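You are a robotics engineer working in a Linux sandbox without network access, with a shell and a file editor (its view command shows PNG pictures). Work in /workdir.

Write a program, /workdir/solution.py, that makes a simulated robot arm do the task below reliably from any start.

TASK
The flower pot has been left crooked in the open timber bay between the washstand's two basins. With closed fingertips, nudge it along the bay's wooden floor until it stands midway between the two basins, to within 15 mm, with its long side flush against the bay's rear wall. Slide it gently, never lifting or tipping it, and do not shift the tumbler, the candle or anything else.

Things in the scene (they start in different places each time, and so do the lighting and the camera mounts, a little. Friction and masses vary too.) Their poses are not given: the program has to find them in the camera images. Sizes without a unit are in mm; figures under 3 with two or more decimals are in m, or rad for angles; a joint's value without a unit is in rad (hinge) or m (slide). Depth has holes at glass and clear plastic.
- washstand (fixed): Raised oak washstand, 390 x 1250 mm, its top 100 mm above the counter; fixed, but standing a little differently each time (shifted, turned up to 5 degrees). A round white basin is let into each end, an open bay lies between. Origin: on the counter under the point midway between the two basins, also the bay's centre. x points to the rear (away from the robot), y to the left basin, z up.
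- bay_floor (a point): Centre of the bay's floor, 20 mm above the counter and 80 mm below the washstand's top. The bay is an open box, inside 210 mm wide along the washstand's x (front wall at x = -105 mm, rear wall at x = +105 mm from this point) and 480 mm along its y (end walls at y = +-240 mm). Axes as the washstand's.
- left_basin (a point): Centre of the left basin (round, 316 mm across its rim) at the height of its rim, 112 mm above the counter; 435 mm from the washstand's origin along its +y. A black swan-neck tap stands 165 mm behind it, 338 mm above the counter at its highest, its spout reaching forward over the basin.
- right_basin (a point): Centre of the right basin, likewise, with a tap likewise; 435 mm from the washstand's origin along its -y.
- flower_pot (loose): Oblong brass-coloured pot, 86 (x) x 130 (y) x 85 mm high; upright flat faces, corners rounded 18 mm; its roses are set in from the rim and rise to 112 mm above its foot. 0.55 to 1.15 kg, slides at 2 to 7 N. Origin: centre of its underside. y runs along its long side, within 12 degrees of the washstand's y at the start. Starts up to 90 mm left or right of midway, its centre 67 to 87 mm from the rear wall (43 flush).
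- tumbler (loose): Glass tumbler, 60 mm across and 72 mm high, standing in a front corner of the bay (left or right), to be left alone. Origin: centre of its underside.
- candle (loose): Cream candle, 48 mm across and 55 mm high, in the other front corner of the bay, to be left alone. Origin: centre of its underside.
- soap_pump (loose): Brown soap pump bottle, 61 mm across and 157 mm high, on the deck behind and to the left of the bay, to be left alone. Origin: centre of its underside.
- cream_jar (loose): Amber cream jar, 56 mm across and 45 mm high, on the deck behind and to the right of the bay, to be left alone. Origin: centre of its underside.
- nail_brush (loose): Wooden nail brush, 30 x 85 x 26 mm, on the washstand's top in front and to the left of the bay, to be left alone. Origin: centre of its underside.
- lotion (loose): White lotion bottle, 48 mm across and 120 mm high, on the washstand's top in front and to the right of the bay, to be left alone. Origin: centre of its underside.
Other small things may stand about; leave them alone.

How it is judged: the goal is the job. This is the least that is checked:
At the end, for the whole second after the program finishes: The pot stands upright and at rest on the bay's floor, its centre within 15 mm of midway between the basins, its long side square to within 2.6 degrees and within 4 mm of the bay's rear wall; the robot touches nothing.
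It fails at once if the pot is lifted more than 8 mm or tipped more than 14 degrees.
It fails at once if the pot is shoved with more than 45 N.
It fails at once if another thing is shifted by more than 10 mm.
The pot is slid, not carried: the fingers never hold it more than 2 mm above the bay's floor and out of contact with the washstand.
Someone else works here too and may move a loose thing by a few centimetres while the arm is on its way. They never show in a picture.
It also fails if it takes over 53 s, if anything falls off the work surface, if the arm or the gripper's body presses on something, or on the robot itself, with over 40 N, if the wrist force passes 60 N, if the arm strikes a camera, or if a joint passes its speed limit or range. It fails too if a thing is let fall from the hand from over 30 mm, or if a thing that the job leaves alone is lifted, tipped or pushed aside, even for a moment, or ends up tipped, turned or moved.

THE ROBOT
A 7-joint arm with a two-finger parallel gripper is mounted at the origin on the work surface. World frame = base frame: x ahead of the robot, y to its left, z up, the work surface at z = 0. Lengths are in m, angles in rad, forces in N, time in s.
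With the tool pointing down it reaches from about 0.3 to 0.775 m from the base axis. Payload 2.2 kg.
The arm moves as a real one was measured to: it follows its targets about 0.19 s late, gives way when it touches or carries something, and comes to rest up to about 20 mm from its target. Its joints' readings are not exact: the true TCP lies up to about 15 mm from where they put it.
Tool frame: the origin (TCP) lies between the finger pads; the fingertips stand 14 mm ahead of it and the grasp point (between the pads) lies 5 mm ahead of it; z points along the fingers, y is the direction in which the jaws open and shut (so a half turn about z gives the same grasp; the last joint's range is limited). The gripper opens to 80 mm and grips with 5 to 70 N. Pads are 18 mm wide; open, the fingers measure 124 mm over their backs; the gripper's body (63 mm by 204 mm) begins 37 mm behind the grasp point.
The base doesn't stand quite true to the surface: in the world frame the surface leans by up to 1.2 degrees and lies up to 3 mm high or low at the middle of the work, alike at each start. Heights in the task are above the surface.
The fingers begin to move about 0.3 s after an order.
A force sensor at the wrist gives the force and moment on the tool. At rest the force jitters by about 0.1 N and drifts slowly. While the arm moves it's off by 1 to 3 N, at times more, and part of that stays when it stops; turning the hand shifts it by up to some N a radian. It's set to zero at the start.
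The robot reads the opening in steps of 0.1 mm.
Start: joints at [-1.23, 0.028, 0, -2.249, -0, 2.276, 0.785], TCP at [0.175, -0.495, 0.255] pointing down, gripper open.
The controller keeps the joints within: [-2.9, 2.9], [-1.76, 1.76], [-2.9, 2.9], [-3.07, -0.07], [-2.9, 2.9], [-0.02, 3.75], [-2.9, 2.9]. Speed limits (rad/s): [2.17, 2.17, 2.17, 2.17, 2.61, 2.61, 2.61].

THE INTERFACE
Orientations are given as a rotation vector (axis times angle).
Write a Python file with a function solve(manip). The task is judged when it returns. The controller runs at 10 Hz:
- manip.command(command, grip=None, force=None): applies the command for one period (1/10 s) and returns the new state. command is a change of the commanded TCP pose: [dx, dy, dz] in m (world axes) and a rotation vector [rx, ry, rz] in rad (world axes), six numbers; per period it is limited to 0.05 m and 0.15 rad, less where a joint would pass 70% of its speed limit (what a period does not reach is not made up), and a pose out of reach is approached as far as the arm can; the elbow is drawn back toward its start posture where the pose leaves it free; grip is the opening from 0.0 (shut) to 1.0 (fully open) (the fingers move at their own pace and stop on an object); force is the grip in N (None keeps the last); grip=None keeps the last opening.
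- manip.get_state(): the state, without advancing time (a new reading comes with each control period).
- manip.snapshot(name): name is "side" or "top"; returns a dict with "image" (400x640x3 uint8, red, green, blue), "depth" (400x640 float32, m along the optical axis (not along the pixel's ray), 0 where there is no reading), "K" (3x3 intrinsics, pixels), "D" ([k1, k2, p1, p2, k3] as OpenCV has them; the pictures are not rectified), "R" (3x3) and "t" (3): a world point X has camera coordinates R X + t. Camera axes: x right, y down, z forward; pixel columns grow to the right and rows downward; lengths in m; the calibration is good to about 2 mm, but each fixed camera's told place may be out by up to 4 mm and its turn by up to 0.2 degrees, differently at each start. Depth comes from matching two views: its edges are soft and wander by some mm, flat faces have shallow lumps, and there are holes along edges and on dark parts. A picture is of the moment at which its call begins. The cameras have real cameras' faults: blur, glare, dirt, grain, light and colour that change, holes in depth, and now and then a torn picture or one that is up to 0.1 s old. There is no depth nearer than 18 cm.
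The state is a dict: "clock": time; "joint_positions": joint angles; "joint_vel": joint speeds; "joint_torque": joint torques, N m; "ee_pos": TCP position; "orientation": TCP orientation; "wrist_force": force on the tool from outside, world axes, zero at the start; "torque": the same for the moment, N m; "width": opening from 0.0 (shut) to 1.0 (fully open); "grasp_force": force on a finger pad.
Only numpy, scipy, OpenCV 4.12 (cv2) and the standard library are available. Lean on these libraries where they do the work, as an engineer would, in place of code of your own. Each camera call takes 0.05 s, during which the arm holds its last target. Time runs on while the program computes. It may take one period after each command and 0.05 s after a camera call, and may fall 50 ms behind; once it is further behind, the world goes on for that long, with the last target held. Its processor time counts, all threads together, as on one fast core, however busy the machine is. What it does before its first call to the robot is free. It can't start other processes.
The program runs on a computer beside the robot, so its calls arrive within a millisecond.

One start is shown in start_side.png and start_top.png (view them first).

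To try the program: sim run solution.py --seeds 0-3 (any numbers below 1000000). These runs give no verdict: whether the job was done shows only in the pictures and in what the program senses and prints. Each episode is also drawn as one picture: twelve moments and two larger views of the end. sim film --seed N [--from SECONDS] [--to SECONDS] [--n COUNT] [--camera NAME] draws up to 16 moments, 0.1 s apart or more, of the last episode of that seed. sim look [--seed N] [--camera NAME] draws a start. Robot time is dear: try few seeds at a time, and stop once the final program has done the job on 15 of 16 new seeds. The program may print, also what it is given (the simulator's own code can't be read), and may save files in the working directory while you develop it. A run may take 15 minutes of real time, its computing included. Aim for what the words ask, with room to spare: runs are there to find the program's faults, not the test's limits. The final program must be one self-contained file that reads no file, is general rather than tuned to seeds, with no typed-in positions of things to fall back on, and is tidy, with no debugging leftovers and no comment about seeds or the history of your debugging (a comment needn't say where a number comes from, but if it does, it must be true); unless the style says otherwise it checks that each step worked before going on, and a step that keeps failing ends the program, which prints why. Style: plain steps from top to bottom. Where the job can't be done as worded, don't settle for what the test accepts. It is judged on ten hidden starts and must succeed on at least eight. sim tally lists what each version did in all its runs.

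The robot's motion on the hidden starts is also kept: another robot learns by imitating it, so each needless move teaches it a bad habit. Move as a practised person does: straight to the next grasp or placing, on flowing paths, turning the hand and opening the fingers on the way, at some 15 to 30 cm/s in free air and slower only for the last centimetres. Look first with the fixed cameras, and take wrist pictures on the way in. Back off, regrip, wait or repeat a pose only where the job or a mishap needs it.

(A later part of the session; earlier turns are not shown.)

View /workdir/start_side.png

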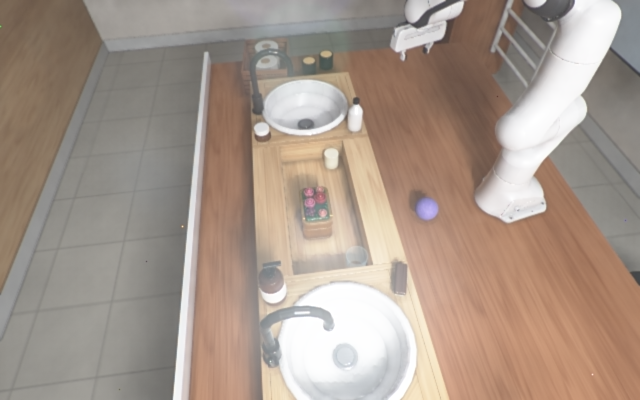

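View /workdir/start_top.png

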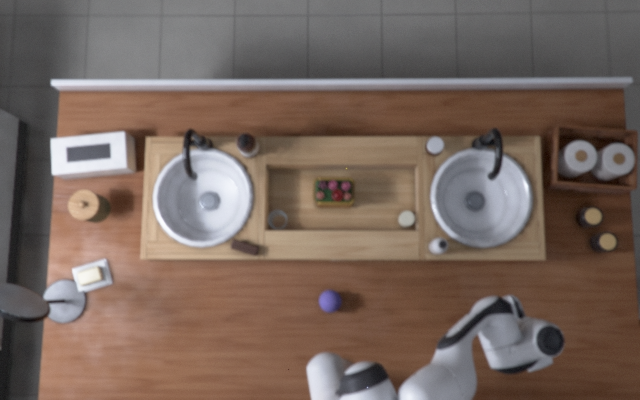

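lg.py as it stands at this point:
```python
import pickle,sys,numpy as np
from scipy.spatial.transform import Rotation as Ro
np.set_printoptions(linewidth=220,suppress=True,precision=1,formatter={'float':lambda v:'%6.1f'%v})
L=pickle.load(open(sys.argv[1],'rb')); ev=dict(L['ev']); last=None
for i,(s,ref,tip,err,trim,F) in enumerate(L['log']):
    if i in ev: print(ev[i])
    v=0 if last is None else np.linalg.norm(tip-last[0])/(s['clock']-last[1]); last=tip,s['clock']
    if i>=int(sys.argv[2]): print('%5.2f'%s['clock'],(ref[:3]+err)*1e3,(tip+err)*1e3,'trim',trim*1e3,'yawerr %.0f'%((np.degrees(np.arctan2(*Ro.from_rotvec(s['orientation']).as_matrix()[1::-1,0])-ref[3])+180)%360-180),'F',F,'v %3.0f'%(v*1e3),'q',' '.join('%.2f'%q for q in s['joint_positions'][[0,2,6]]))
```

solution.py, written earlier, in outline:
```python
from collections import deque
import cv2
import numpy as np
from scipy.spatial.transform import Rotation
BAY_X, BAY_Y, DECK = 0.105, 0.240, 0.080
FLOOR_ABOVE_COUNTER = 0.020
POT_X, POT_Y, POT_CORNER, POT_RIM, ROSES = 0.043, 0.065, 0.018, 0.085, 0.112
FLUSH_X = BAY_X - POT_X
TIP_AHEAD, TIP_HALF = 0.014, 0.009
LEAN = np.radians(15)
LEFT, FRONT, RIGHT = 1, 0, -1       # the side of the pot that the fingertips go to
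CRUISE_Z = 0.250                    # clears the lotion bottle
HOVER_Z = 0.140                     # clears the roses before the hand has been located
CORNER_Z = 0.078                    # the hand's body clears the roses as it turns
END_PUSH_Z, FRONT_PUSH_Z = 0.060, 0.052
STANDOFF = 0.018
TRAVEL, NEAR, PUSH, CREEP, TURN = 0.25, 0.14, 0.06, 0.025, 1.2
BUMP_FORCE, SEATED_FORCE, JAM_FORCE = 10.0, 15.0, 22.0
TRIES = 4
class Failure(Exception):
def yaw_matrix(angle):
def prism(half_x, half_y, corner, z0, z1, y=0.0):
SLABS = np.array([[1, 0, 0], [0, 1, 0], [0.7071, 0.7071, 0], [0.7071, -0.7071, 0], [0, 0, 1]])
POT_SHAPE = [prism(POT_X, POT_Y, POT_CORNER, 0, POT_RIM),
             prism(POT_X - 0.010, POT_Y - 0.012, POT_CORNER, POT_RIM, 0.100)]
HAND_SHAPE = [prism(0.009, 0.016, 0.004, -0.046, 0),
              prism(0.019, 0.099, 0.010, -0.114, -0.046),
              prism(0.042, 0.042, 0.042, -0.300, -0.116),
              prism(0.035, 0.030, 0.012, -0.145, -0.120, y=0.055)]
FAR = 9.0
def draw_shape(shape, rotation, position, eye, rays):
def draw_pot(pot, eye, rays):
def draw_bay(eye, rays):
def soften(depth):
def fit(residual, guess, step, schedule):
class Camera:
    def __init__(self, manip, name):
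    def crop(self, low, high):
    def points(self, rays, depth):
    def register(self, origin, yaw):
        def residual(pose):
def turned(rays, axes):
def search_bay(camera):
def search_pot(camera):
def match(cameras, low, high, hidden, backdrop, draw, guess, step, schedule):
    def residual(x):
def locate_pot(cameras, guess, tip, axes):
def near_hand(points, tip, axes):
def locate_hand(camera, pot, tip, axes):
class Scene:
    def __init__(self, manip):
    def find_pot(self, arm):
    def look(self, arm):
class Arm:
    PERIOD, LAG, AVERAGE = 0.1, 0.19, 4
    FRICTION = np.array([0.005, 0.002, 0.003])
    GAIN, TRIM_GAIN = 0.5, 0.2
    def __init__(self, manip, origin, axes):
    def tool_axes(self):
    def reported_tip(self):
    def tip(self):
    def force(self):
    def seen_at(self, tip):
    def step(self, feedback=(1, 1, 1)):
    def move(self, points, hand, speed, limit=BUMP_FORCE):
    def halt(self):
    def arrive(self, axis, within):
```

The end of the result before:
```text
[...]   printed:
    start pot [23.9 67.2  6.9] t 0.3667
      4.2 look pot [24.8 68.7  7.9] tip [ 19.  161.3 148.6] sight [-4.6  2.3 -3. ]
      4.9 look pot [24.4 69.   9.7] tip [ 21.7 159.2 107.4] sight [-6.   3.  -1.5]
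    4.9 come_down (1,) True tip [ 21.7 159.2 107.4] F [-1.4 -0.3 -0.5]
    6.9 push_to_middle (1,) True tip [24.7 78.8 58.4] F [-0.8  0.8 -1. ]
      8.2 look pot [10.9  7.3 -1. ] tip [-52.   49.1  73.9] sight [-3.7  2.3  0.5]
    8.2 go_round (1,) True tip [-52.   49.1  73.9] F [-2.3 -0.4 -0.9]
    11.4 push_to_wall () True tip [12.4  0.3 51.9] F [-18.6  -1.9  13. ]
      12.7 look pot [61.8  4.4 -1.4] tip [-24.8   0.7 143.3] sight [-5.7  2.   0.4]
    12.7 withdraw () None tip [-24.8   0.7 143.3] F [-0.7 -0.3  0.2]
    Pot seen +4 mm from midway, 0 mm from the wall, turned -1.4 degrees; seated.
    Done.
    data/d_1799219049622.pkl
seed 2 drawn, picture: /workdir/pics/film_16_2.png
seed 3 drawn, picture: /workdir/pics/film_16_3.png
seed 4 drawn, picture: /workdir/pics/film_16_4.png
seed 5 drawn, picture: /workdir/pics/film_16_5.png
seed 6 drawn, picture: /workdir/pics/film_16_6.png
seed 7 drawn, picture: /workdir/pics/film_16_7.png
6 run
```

```bash
cd /workdir; cat > chk.py <<'E'
import pickle,sys,glob
from solution import *
np.set_printoptions(linewidth=220,suppress=True,precision=1)
class M:
    def __init__(s,d): s.d=d; s.i=0
    def snapshot(s,n): s.i+=1; return s.d[n][s.i%len(s.d[n])]
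def rect(shots,cam,z,xs,ys):
    X,Y=np.meshgrid(xs,ys,indexing='ij'); P=(np.stack([X,Y,0*X+z],-1).reshape(-1,3)-cam.eye)@cam.R.T
    uv=cv2.projectPoints(P,np.zeros(3),np.zeros(3),cam.K,np.array(shots[0]['D']))[0].reshape(*X.shape,2).astype(np.float32)
    im=np.mean([s['image'] for s in shots],0)[...,::-1].astype(np.float32)
    o=cv2.remap(im,uv,None,cv2.INTER_CUBIC); return np.clip(o*235/np.percentile(o,99),0,255).astype(np.uint8)
rows=[]
for f in sys.argv[1:]:
    L=pickle.load(open(f,'rb')); sc=Scene(M(L['first']))
    i=[i for i,n in L['ev'] if n=='withdraw'][-1]-1; s=L['log'][i][0]
    j=[i for i,n in L['ev'] if n=='push_to_wall'][-1]+3; s0=L['log'][j][0]
    A=Rotation.from_rotvec(s['orientation']).as_matrix(); F=(s['wrist_force']-s0['wrist_force'])@A; T=(s['torque']-s0['torque'])@A
    print(f,'Ftool',F,'T',T*1e3,'lever z if x=+-7mm',(T[1]+np.sign(-F[0])*.007*F[2])/F[0]*1e3)
    xs=np.arange(.13,-.13,-.001); ys=np.arange(.33,-.33,-.001)
    xs2=np.arange(.125,-.005,-.0005); ys2=np.arange(.09,-.09,-.0005)
    row=[rect(L['first']['top'],sc.top,.08,xs,ys)[::1,::1],]
    a=rect(L['end']['top'],sc.top,.08,xs,ys); row=[cv2.addWeighted(row[0],.5,a,.5,0)]
    for n,c in(('top',sc.top),('side',sc.side)):
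        im=rect(L['end'][n],c,.083,xs2,ys2)
        for yy in(50,310):
            for xx in (40,212): cv2.drawMarker(im,(yy,xx),(255,255,0),cv2.MARKER_CROSS,24)
        row.append(im)
    rows.append(np.hstack(row))
cv2.imwrite('v.png',np.vstack(rows))
E
python3 chk.py $(ls data/d_17992190*); python3 lg.py data/d_1799219049622.pkl 30
```

View /workdir/v.png

```text
data/d_1799219008870.pkl Ftool [-12.1  -0.7 -16.7] T [   11.8 -2679.6    44.8] lever z if x=+-7mm 230.91263955284225
data/d_1799219011724.pkl Ftool [-11.4   1.2 -15.8] T [  -94.1 -2377.6    -2.3] lever z if x=+-7mm 217.42797979414243
data/d_1799219014707.pkl Ftool [-11.9  -1.7 -14.6] T [  247.2 -2667.     -1.6] lever z if x=+-7mm 232.14038483178854
data/d_1799219016011.pkl Ftool [ 12.2  -1.2 -15.9] T [ 186.1 2462.1  -37.3] lever z if x=+-7mm 211.25065890640002
data/d_1799219044394.pkl Ftool [ 13.4  -0.3 -17.6] T [  91.1 2782.4  -54.2] lever z if x=+-7mm 216.24196312533155
data/d_1799219049622.pkl Ftool [ 15.1  -1.4 -16.8] T [ 209.2 3095.3  -27. ] lever z if x=+-7mm 212.80398325755698
come_down
 3.47 [  -8.8   99.2  225.0] [ -31.7   62.3  244.2] trim [   0.5   -2.8   -1.3] yawerr -13 F [  -1.6   -0.3    0.7] v 237 q -0.21 0.46 0.13
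 3.57 [   0.5  116.5  209.3] [ -20.9   81.9  235.9] trim [   1.1   -2.6   -1.3] yawerr -13 F [  -0.8    2.3    0.1] v 238 q -0.18 0.46 0.11
 3.67 [   9.9  133.8  193.6] [ -10.9  100.9  223.6] trim [   1.7   -2.5   -1.3] yawerr -13 F [  -1.2    0.6   -0.9] v 248 q -0.14 0.46 0.08
 3.77 [  16.9  146.7  180.3] [  -1.2  118.9  208.3] trim [   2.3   -2.5   -1.3] yawerr -12 F [  -1.0    0.7    0.0] v 255 q -0.10 0.45 0.04
 3.87 [  21.5  155.4  169.4] [   7.9  134.7  191.7] trim [   2.8   -2.7   -1.3] yawerr -10 F [  -1.5    0.3    0.2] v 247 q -0.06 0.44 0.00
 3.97 [  23.9  159.7  161.0] [  15.8  147.1  175.7] trim [   3.3   -2.7   -1.2] yawerr -8 F [  -0.3   -0.4   -0.5] v 217 q -0.03 0.42 -0.03
 4.07 [  23.9  159.7  155.0] [  21.5  155.4  161.9] trim [   3.6   -2.6   -0.5] yawerr -6 F [   0.2    1.2   -1.6] v 171 q 0.00 0.40 -0.05
 4.17 [  23.9  159.7  149.0] [  23.6  159.0  151.6] trim [   3.7   -2.5    0.8] yawerr -5 F [  -1.2   -0.6   -0.4] v 111 q 0.03 0.37 -0.06
 4.37 [  20.4  161.9  138.4] [  18.8  160.1  141.8] trim [   3.8   -2.4    2.6] yawerr -4 F [  -0.6    0.0    0.0] v  35 q 0.06 0.34 -0.07
 4.47 [  21.8  161.7  129.2] [  19.9  159.3  141.9] trim [   3.9   -2.0    3.5] yawerr -4 F [  -0.3    0.2    0.0] v  13 q 0.07 0.33 -0.08
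 4.57 [  23.2  161.5  118.2] [  21.1  157.7  140.0] trim [   3.8   -1.4    4.1] yawerr -4 F [  -1.0   -0.0    1.3] v  28 q 0.08 0.32 -0.08
 4.67 [  24.6  161.3  105.5] [  21.8  157.0  133.6] trim [   3.6   -0.6    3.6] yawerr -4 F [  -1.1   -0.7    0.4] v  66 q 0.10 0.30 -0.08
 4.77 [  24.8  161.3   92.5] [  22.5  157.7  122.2] trim [   3.7    0.3    2.6] yawerr -4 F [  -1.4    1.0    0.5] v 114 q 0.12 0.27 -0.08
 4.87 [  24.8  161.3   79.5] [  22.4  158.9  106.7] trim [   3.8    1.1    1.5] yawerr -3 F [  -1.4   -0.3   -0.5] v 155 q 0.14 0.25 -0.08
push_to_middle
 5.07 [  24.2  160.4   70.3] [  20.0  160.9   77.4] trim [   4.3    1.6    1.1] yawerr -3 F [  -1.7    0.4   -1.1] v 151 q 0.17 0.21 -0.08
 5.17 [  24.3  157.7   63.6] [  20.8  160.5   70.0] trim [   5.1    1.7    1.6] yawerr -3 F [  -0.9   -0.6   -1.1] v  74 q 0.18 0.20 -0.08
 5.27 [  24.4  153.5   60.2] [  22.9  158.0   65.5] trim [   5.8    1.9    3.5] yawerr -3 F [  -0.5    0.1    0.2] v  56 q 0.19 0.19 -0.08
 5.37 [  24.4  147.7   60.0] [  25.1  153.9   63.4] trim [   6.1    2.4    4.3] yawerr -3 F [  -0.7   -0.6   -0.5] v  51 q 0.19 0.17 -0.08
 5.47 [  24.4  141.7   60.0] [  27.1  149.9   63.0] trim [   5.9    3.1    4.3] yawerr -3 F [  -0.5    0.2   -0.1] v  45 q 0.20 0.16 -0.08
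 5.57 [  24.4  135.6   60.0] [  29.0  146.1   62.7] trim [   5.4    3.7    3.7] yawerr -4 F [  -0.9    0.2   -0.3] v  42 q 0.20 0.15 -0.09
 5.67 [  24.4  129.6   60.0] [  30.6  142.2   62.0] trim [   4.4    3.9    3.2] yawerr -4 F [  -0.3   -0.5   -0.1] v  43 q 0.21 0.14 -0.09
 5.77 [  24.4  123.6   60.0] [  31.7  139.4   60.5] trim [   3.2    3.6    2.8] yawerr -4 F [  -1.2    1.8    2.1] v  34 q 0.21 0.12 -0.10
 5.87 [  24.4  117.6   60.0] [  32.0  135.9   58.7] trim [   1.8    2.8    2.7] yawerr -4 F [  -0.5    2.4    2.2] v  39 q 0.22 0.11 -0.11
 5.97 [  24.4  111.5   60.0] [  31.6  130.0   57.5] trim [   0.2    1.4    2.9] yawerr -3 F [  -0.7    1.9    1.4] v  60 q 0.22 0.10 -0.12
 6.07 [  24.4  105.5   60.0] [  30.7  121.8   57.4] trim [  -1.2    0.0    3.4] yawerr -3 F [  -0.5    2.2    0.3] v  82 q 0.22 0.09 -0.13
 6.17 [  24.4   99.5   60.0] [  29.2  112.5   57.5] trim [  -2.4   -0.9    4.0] yawerr -3 F [  -0.2    1.5    0.3] v  94 q 0.22 0.07 -0.15
 6.27 [  24.4   93.4   60.0] [  27.5  104.0   57.5] trim [  -3.4   -1.2    4.5] yawerr -3 F [  -0.8    1.3    0.4] v  87 q 0.22 0.06 -0.16
 6.37 [  24.4   87.4   60.0] [  26.0   97.3   57.6] trim [  -4.0   -1.1    5.0] yawerr -4 F [  -0.6    1.2   -0.6] v  69 q 0.22 0.05 -0.17
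 6.47 [  24.4   82.9   60.0] [  25.0   92.1   57.7] trim [  -4.3   -0.7    5.5] yawerr -4 F [  -0.5    1.3   -0.8] v  53 q 0.22 0.04 -0.18
 6.57 [  24.4   79.9   60.0] [  24.5   87.7   57.7] trim [  -4.4   -0.6    5.9] yawerr -4 F [  -0.8    1.2   -1.0] v  44 q 0.22 0.03 -0.19
 6.67 [  24.4   78.4   60.0] [  24.4   83.8   57.8] trim [  -4.4   -0.7    6.4] yawerr -4 F [  -0.7    1.2   -0.8] v  39 q 0.22 0.02 -0.19
 6.77 [  24.4   78.4   60.0] [  24.6   80.6   58.0] trim [  -4.4   -0.9    6.8] yawerr -4 F [  -0.7    0.5   -1.2] v  32 q 0.22 0.02 -0.20
 6.87 [  24.4   78.4   60.0] [  24.7   78.8   58.4] trim [  -4.4   -1.1    7.2] yawerr -4 F [  -0.8    0.8   -1.0] v  19 q 0.22 0.01 -0.21
go_round
 6.97 [  23.3   81.1   61.5] [  24.7   78.7   59.0] trim [  -4.5   -1.2    7.5] yawerr -5 F [  -0.8    0.2   -0.3] v   6 q 0.23 0.01 -0.21
 7.07 [  21.1   86.6   64.4] [  24.0   79.8   60.4] trim [  -4.5   -1.3    7.7] yawerr -8 F [  -1.0   -0.7   -0.1] v  19 q 0.23 0.00 -0.22
 7.17 [  16.0   92.4   67.9] [  22.5   83.1   63.3] trim [  -4.5   -1.5    7.6] yawerr -11 F [  -0.6   -0.6   -0.3] v  46 q 0.24 0.00 -0.25
 7.27 [   7.7   97.9   71.8] [  19.9   87.9   66.8] trim [  -4.3   -1.8    7.3] yawerr -14 F [   0.2   -0.4    0.6] v  65 q 0.24 0.01 -0.31
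 7.37 [  -2.7  100.3   74.5] [  15.1   94.1   69.9] trim [  -4.2   -2.0    6.9] yawerr -16 F [   0.0    0.4   -0.1] v  85 q 0.24 0.01 -0.39
 7.47 [ -15.1   99.3   76.1] [   7.5  100.4   72.2] trim [  -4.2   -2.2    6.6] yawerr -16 F [   0.0   -0.8   -0.1] v 101 q 0.24 0.02 -0.49
 7.57 [ -26.0   94.9   77.1] [  -2.7  103.7   73.4] trim [  -4.3   -2.6    6.5] yawerr -17 F [  -0.1    0.6    1.0] v 109 q 0.23 0.03 -0.59
 7.67 [ -35.1   87.8   77.7] [ -14.1  101.4   74.0] trim [  -4.6   -3.3    6.8] yawerr -17 F [  -0.6    1.7   -1.0] v 117 q 0.22 0.04 -0.71
 7.77 [ -42.2   78.1   78.0] [ -25.0   93.9   74.7] trim [  -4.9   -3.8    7.2] yawerr -17 F [   0.2   -0.2   -0.1] v 132 q 0.19 0.05 -0.83
 7.87 [ -46.9   66.3   77.0] [ -34.6   83.4   75.8] trim [  -5.3   -3.8    7.7] yawerr -17 F [   0.2    0.9    0.9] v 143 q 0.17 0.06 -0.95
 7.97 [ -49.7   54.7   74.1] [ -42.7   71.6   76.5] trim [  -5.5   -3.1    8.1] yawerr -17 F [  -0.8   -1.0    1.7] v 143 q 0.13 0.06 -1.08
 8.07 [ -50.8   43.4   69.5] [ -48.9   60.0   75.8] trim [  -5.5   -2.0    8.4] yawerr -17 F [  -2.0   -0.1    1.0] v 132 q 0.10 0.07 -1.22
 8.17 [ -50.2   32.3   63.0] [ -52.7   49.4   73.2] trim [  -5.1   -0.9    8.6] yawerr -17 F [  -2.3   -0.4   -0.9] v 115 q 0.07 0.07 -1.35
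push_to_wall
 8.37 [ -49.3   23.1   58.2] [ -53.0   29.4   69.2] trim [  -4.6   -0.1    8.7] yawerr -12 F [  -0.0   -2.0   -1.9] v 101 q 0.00 0.08 -1.56
 8.47 [ -50.3   16.2   54.4] [ -52.2   24.6   67.8] trim [  -3.9    0.5    7.6] yawerr -11 F [  -0.0    0.3    0.4] v  51 q -0.01 0.08 -1.63
 8.57 [ -52.6   11.4   52.4] [ -52.8   20.7   64.2] trim [  -3.3    1.8    6.7] yawerr -9 F [  -0.2    0.0    0.3] v  53 q -0.03 0.08 -1.69
 8.67 [ -54.8    9.0   52.2] [ -55.8   16.8   58.5] trim [  -2.7    2.1    5.4] yawerr -6 F [  -0.0   -0.6    0.2] v  76 q -0.04 0.08 -1.74
 8.77 [ -55.1    7.3   52.1] [ -59.1   13.4   53.7] trim [  -1.6    1.9    4.5] yawerr -5 F [  -0.9   -1.8   -0.2] v  67 q -0.04 0.07 -1.77
 8.87 [ -53.3    6.4   52.0] [ -59.9   10.7   51.9] trim [  -0.3    1.5    4.3] yawerr -4 F [  -0.3   -0.4   -0.7] v  33 q -0.05 0.07 -1.79
 8.97 [ -49.5    6.0   52.0] [ -58.4    7.5   52.5] trim [   0.7    1.1    4.3] yawerr -4 F [  -0.6   -0.1   -0.2] v  36 q -0.05 0.07 -1.81
 9.07 [ -45.1    5.7   52.0] [ -53.9    4.9   54.8] trim [   1.4    1.0    4.2] yawerr -3 F [  -0.8   -0.7   -0.3] v  56 q -0.06 0.07 -1.83
 9.17 [ -40.6    5.2   52.0] [ -48.6    4.0   57.0] trim [   1.6    1.3    3.7] yawerr -3 F [   0.6   -0.8   -0.6] v  58 q -0.06 0.07 -1.85
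 9.27 [ -36.2    4.5   52.0] [ -44.1    4.3   57.6] trim [   1.5    1.7    2.7] yawerr -3 F [  -0.2   -0.7   -0.7] v  45 q -0.06 0.07 -1.86
 9.37 [ -31.7    3.9   52.0] [ -40.6    4.1   56.4] trim [   1.3    2.0    1.6] yawerr -3 F [  -0.5   -1.0    0.1] v  37 q -0.06 0.07 -1.87
 9.47 [ -27.3    3.2   52.0] [ -37.4    3.6   54.5] trim [   1.4    2.2    0.7] yawerr -3 F [  -2.3   -0.8    1.0] v  38 q -0.06 0.07 -1.89
 9.57 [ -22.9    2.5   52.0] [ -34.0    3.0   53.4] trim [   1.7    2.4    0.2] yawerr -3 F [  -2.8    0.1    1.9] v  35 q -0.06 0.07 -1.90
 9.67 [ -18.4    1.8   52.0] [ -29.5    2.5   53.3] trim [   2.3    2.5   -0.1] yawerr -3 F [  -2.5   -0.4    1.2] v  46 q -0.06 0.07 -1.91
 9.77 [ -14.0    1.1   52.0] [ -24.3    2.1   53.3] trim [   2.8    2.6   -0.3] yawerr -3 F [  -2.3   -0.6    1.4] v  52 q -0.06 0.07 -1.93
 9.87 [  -9.5    0.4   52.0] [ -18.9    1.7   53.3] trim [   3.2    2.7   -0.6] yawerr -3 F [  -2.1    0.1    1.4] v  54 q -0.06 0.07 -1.94
 9.97 [  -5.1   -0.3   52.0] [ -13.8    1.1   53.3] trim [   3.4    2.7   -0.9] yawerr -3 F [  -2.0   -0.9    1.9] v  52 q -0.06 0.07 -1.95
10.07 [  -0.7   -1.0   52.0] [  -9.0    0.5   53.3] trim [   3.4    2.7   -1.1] yawerr -3 F [  -2.4   -0.7    1.5] v  48 q -0.06 0.08 -1.97
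10.17 [   3.3   -1.5   52.0] [  -4.6   -0.2   53.3] trim [   3.4    2.7   -1.4] yawerr -3 F [  -2.5   -0.6    1.8] v  45 q -0.06 0.08 -1.98
10.27 [   6.8   -1.8   52.0] [  -0.6   -0.9   53.1] trim [   3.4    2.7   -1.6] yawerr -3 F [  -2.3   -0.1    1.9] v  41 q -0.06 0.08 -1.99
10.37 [   9.8   -2.0   52.0] [   3.1   -1.5   52.6] trim [   3.4    2.7   -1.9] yawerr -3 F [  -2.9   -0.5    1.7] v  38 q -0.06 0.08 -2.00
10.47 [  12.3   -2.0   52.0] [   6.4   -1.8   52.2] trim [   3.4    2.7   -2.0] yawerr -3 F [  -2.1   -0.6    1.6] v  34 q -0.06 0.08 -2.01
10.57 [  14.8   -2.0   52.0] [   9.3   -1.7   51.8] trim [   3.4    2.7   -2.0] yawerr -3 F [  -2.5   -0.8    2.4] v  29 q -0.06 0.08 -2.02
10.67 [  17.3   -2.0   52.0] [  10.8   -0.8   51.8] trim [   3.4    2.7   -2.0] yawerr -3 F [  -4.2   -0.1    3.0] v  18 q -0.06 0.08 -2.02
10.77 [  19.8   -2.0   52.0] [  11.8    0.1   51.8] trim [   3.4    2.7   -1.9] yawerr -3 F [  -5.1   -0.2    3.0] v  14 q -0.05 0.08 -2.03
10.87 [  22.3   -2.0   52.0] [  12.1    0.3   51.8] trim [   3.4    2.7   -1.9] yawerr -3 F [  -9.1   -0.5    6.7] v   4 q -0.05 0.08 -2.04
10.97 [  24.8   -2.0   52.0] [  12.2    0.3   51.7] trim [   3.4    2.7   -1.9] yawerr -3 F [ -11.8   -0.8    9.4] v   1 q -0.05 0.08 -2.04
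11.07 [  27.3   -2.0   52.0] [  12.3    0.3   51.8] trim [   3.4    2.7   -1.8] yawerr -3 F [ -14.2   -0.9   11.2] v   1 q -0.05 0.08 -2.05
11.17 [  29.8   -2.0   52.0] [  12.3    0.3   51.8] trim [   3.4    2.7   -1.8] yawerr -3 F [ -15.9   -1.4   12.0] v   1 q -0.05 0.08 -2.06
11.27 [  32.3   -2.0   52.0] [  12.4    0.3   51.9] trim [   3.4    2.7   -1.7] yawerr -3 F [ -17.3   -1.7   12.7] v   1 q -0.05 0.08 -2.06
11.37 [  34.8   -2.0   52.0] [  12.4    0.3   51.9] trim [   3.4    2.7   -1.7] yawerr -3 F [ -18.6   -1.9   13.0] v   1 q -0.05 0.08 -2.07
withdraw
11.47 [  10.9    0.3   51.9] [  12.4    0.3   52.0] trim [   0.0    0.0   -1.7] yawerr -3 F [ -16.8   -2.1   11.9] v   1 q -0.04 0.08 -2.07
11.57 [   7.9    0.3   51.9] [  11.4    0.2   51.4] trim [   0.0    0.0   -1.7] yawerr -3 F [  -0.2   -1.1    0.0] v  11 q -0.04 0.07 -2.07
11.67 [   3.4    0.3   51.9] [   8.3    0.0   49.1] trim [   0.2    0.0   -1.6] yawerr -3 F [  -0.5   -0.7   -0.0] v  39 q -0.02 0.06 -2.07
11.77 [  -1.8    0.3   55.6] [   4.2    0.2   46.3] trim [   0.6    0.1   -1.0] yawerr -3 F [  -0.6   -1.4   -0.7] v  50 q -0.01 0.05 -2.07
11.87 [  -6.3    0.3   63.0] [   0.8    0.7   44.8] trim [   1.3    0.1    0.1] yawerr -3 F [  -1.1   -0.6   -0.8] v  37 q -0.01 0.04 -2.07
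11.97 [ -10.1    0.3   74.0] [  -1.0    1.0   48.1] trim [   1.7   -0.0    1.6] yawerr -3 F [   0.3   -0.1   -0.9] v  38 q -0.01 0.04 -2.08
12.07 [ -13.1    0.3   88.6] [  -1.3    0.5   57.2] trim [   1.5   -0.2    3.2] yawerr -3 F [  -0.3   -0.7   -1.4] v  91 q -0.01 0.04 -2.08
12.17 [ -16.1    0.3  103.3] [  -2.1   -0.3   70.7] trim [   0.4   -0.2    4.6] yawerr -3 F [  -0.3   -0.4   -1.0] v 135 q -0.01 0.05 -2.09
12.27 [ -19.1    0.3  118.0] [  -5.2   -0.4   86.6] trim [  -1.2   -0.1    5.5] yawerr -3 F [   0.1   -0.7   -0.2] v 163 q -0.01 0.05 -2.11
12.37 [ -21.3    0.3  129.0] [ -10.0    0.5  103.7] trim [  -2.9    0.0    6.2] yawerr -3 F [  -0.5   -0.1   -0.2] v 178 q -0.01 0.05 -2.12
12.47 [ -22.8    0.3  136.3] [ -15.6    1.5  119.9] trim [  -4.1   -0.0    6.4] yawerr -3 F [  -1.2   -0.7    0.4] v 171 q -0.01 0.06 -2.13
12.57 [ -23.6    0.3  140.0] [ -20.6    1.6  133.0] trim [  -4.9   -0.3    6.2] yawerr -3 F [  -0.7   -1.0    0.3] v 140 q -0.01 0.06 -2.14
12.67 [ -23.6    0.3  140.0] [ -23.8    0.7  141.4] trim [  -5.0   -0.5    5.5] yawerr -3 F [  -0.7   -0.3    0.2] v  91 q -0.01 0.06 -2.14
```

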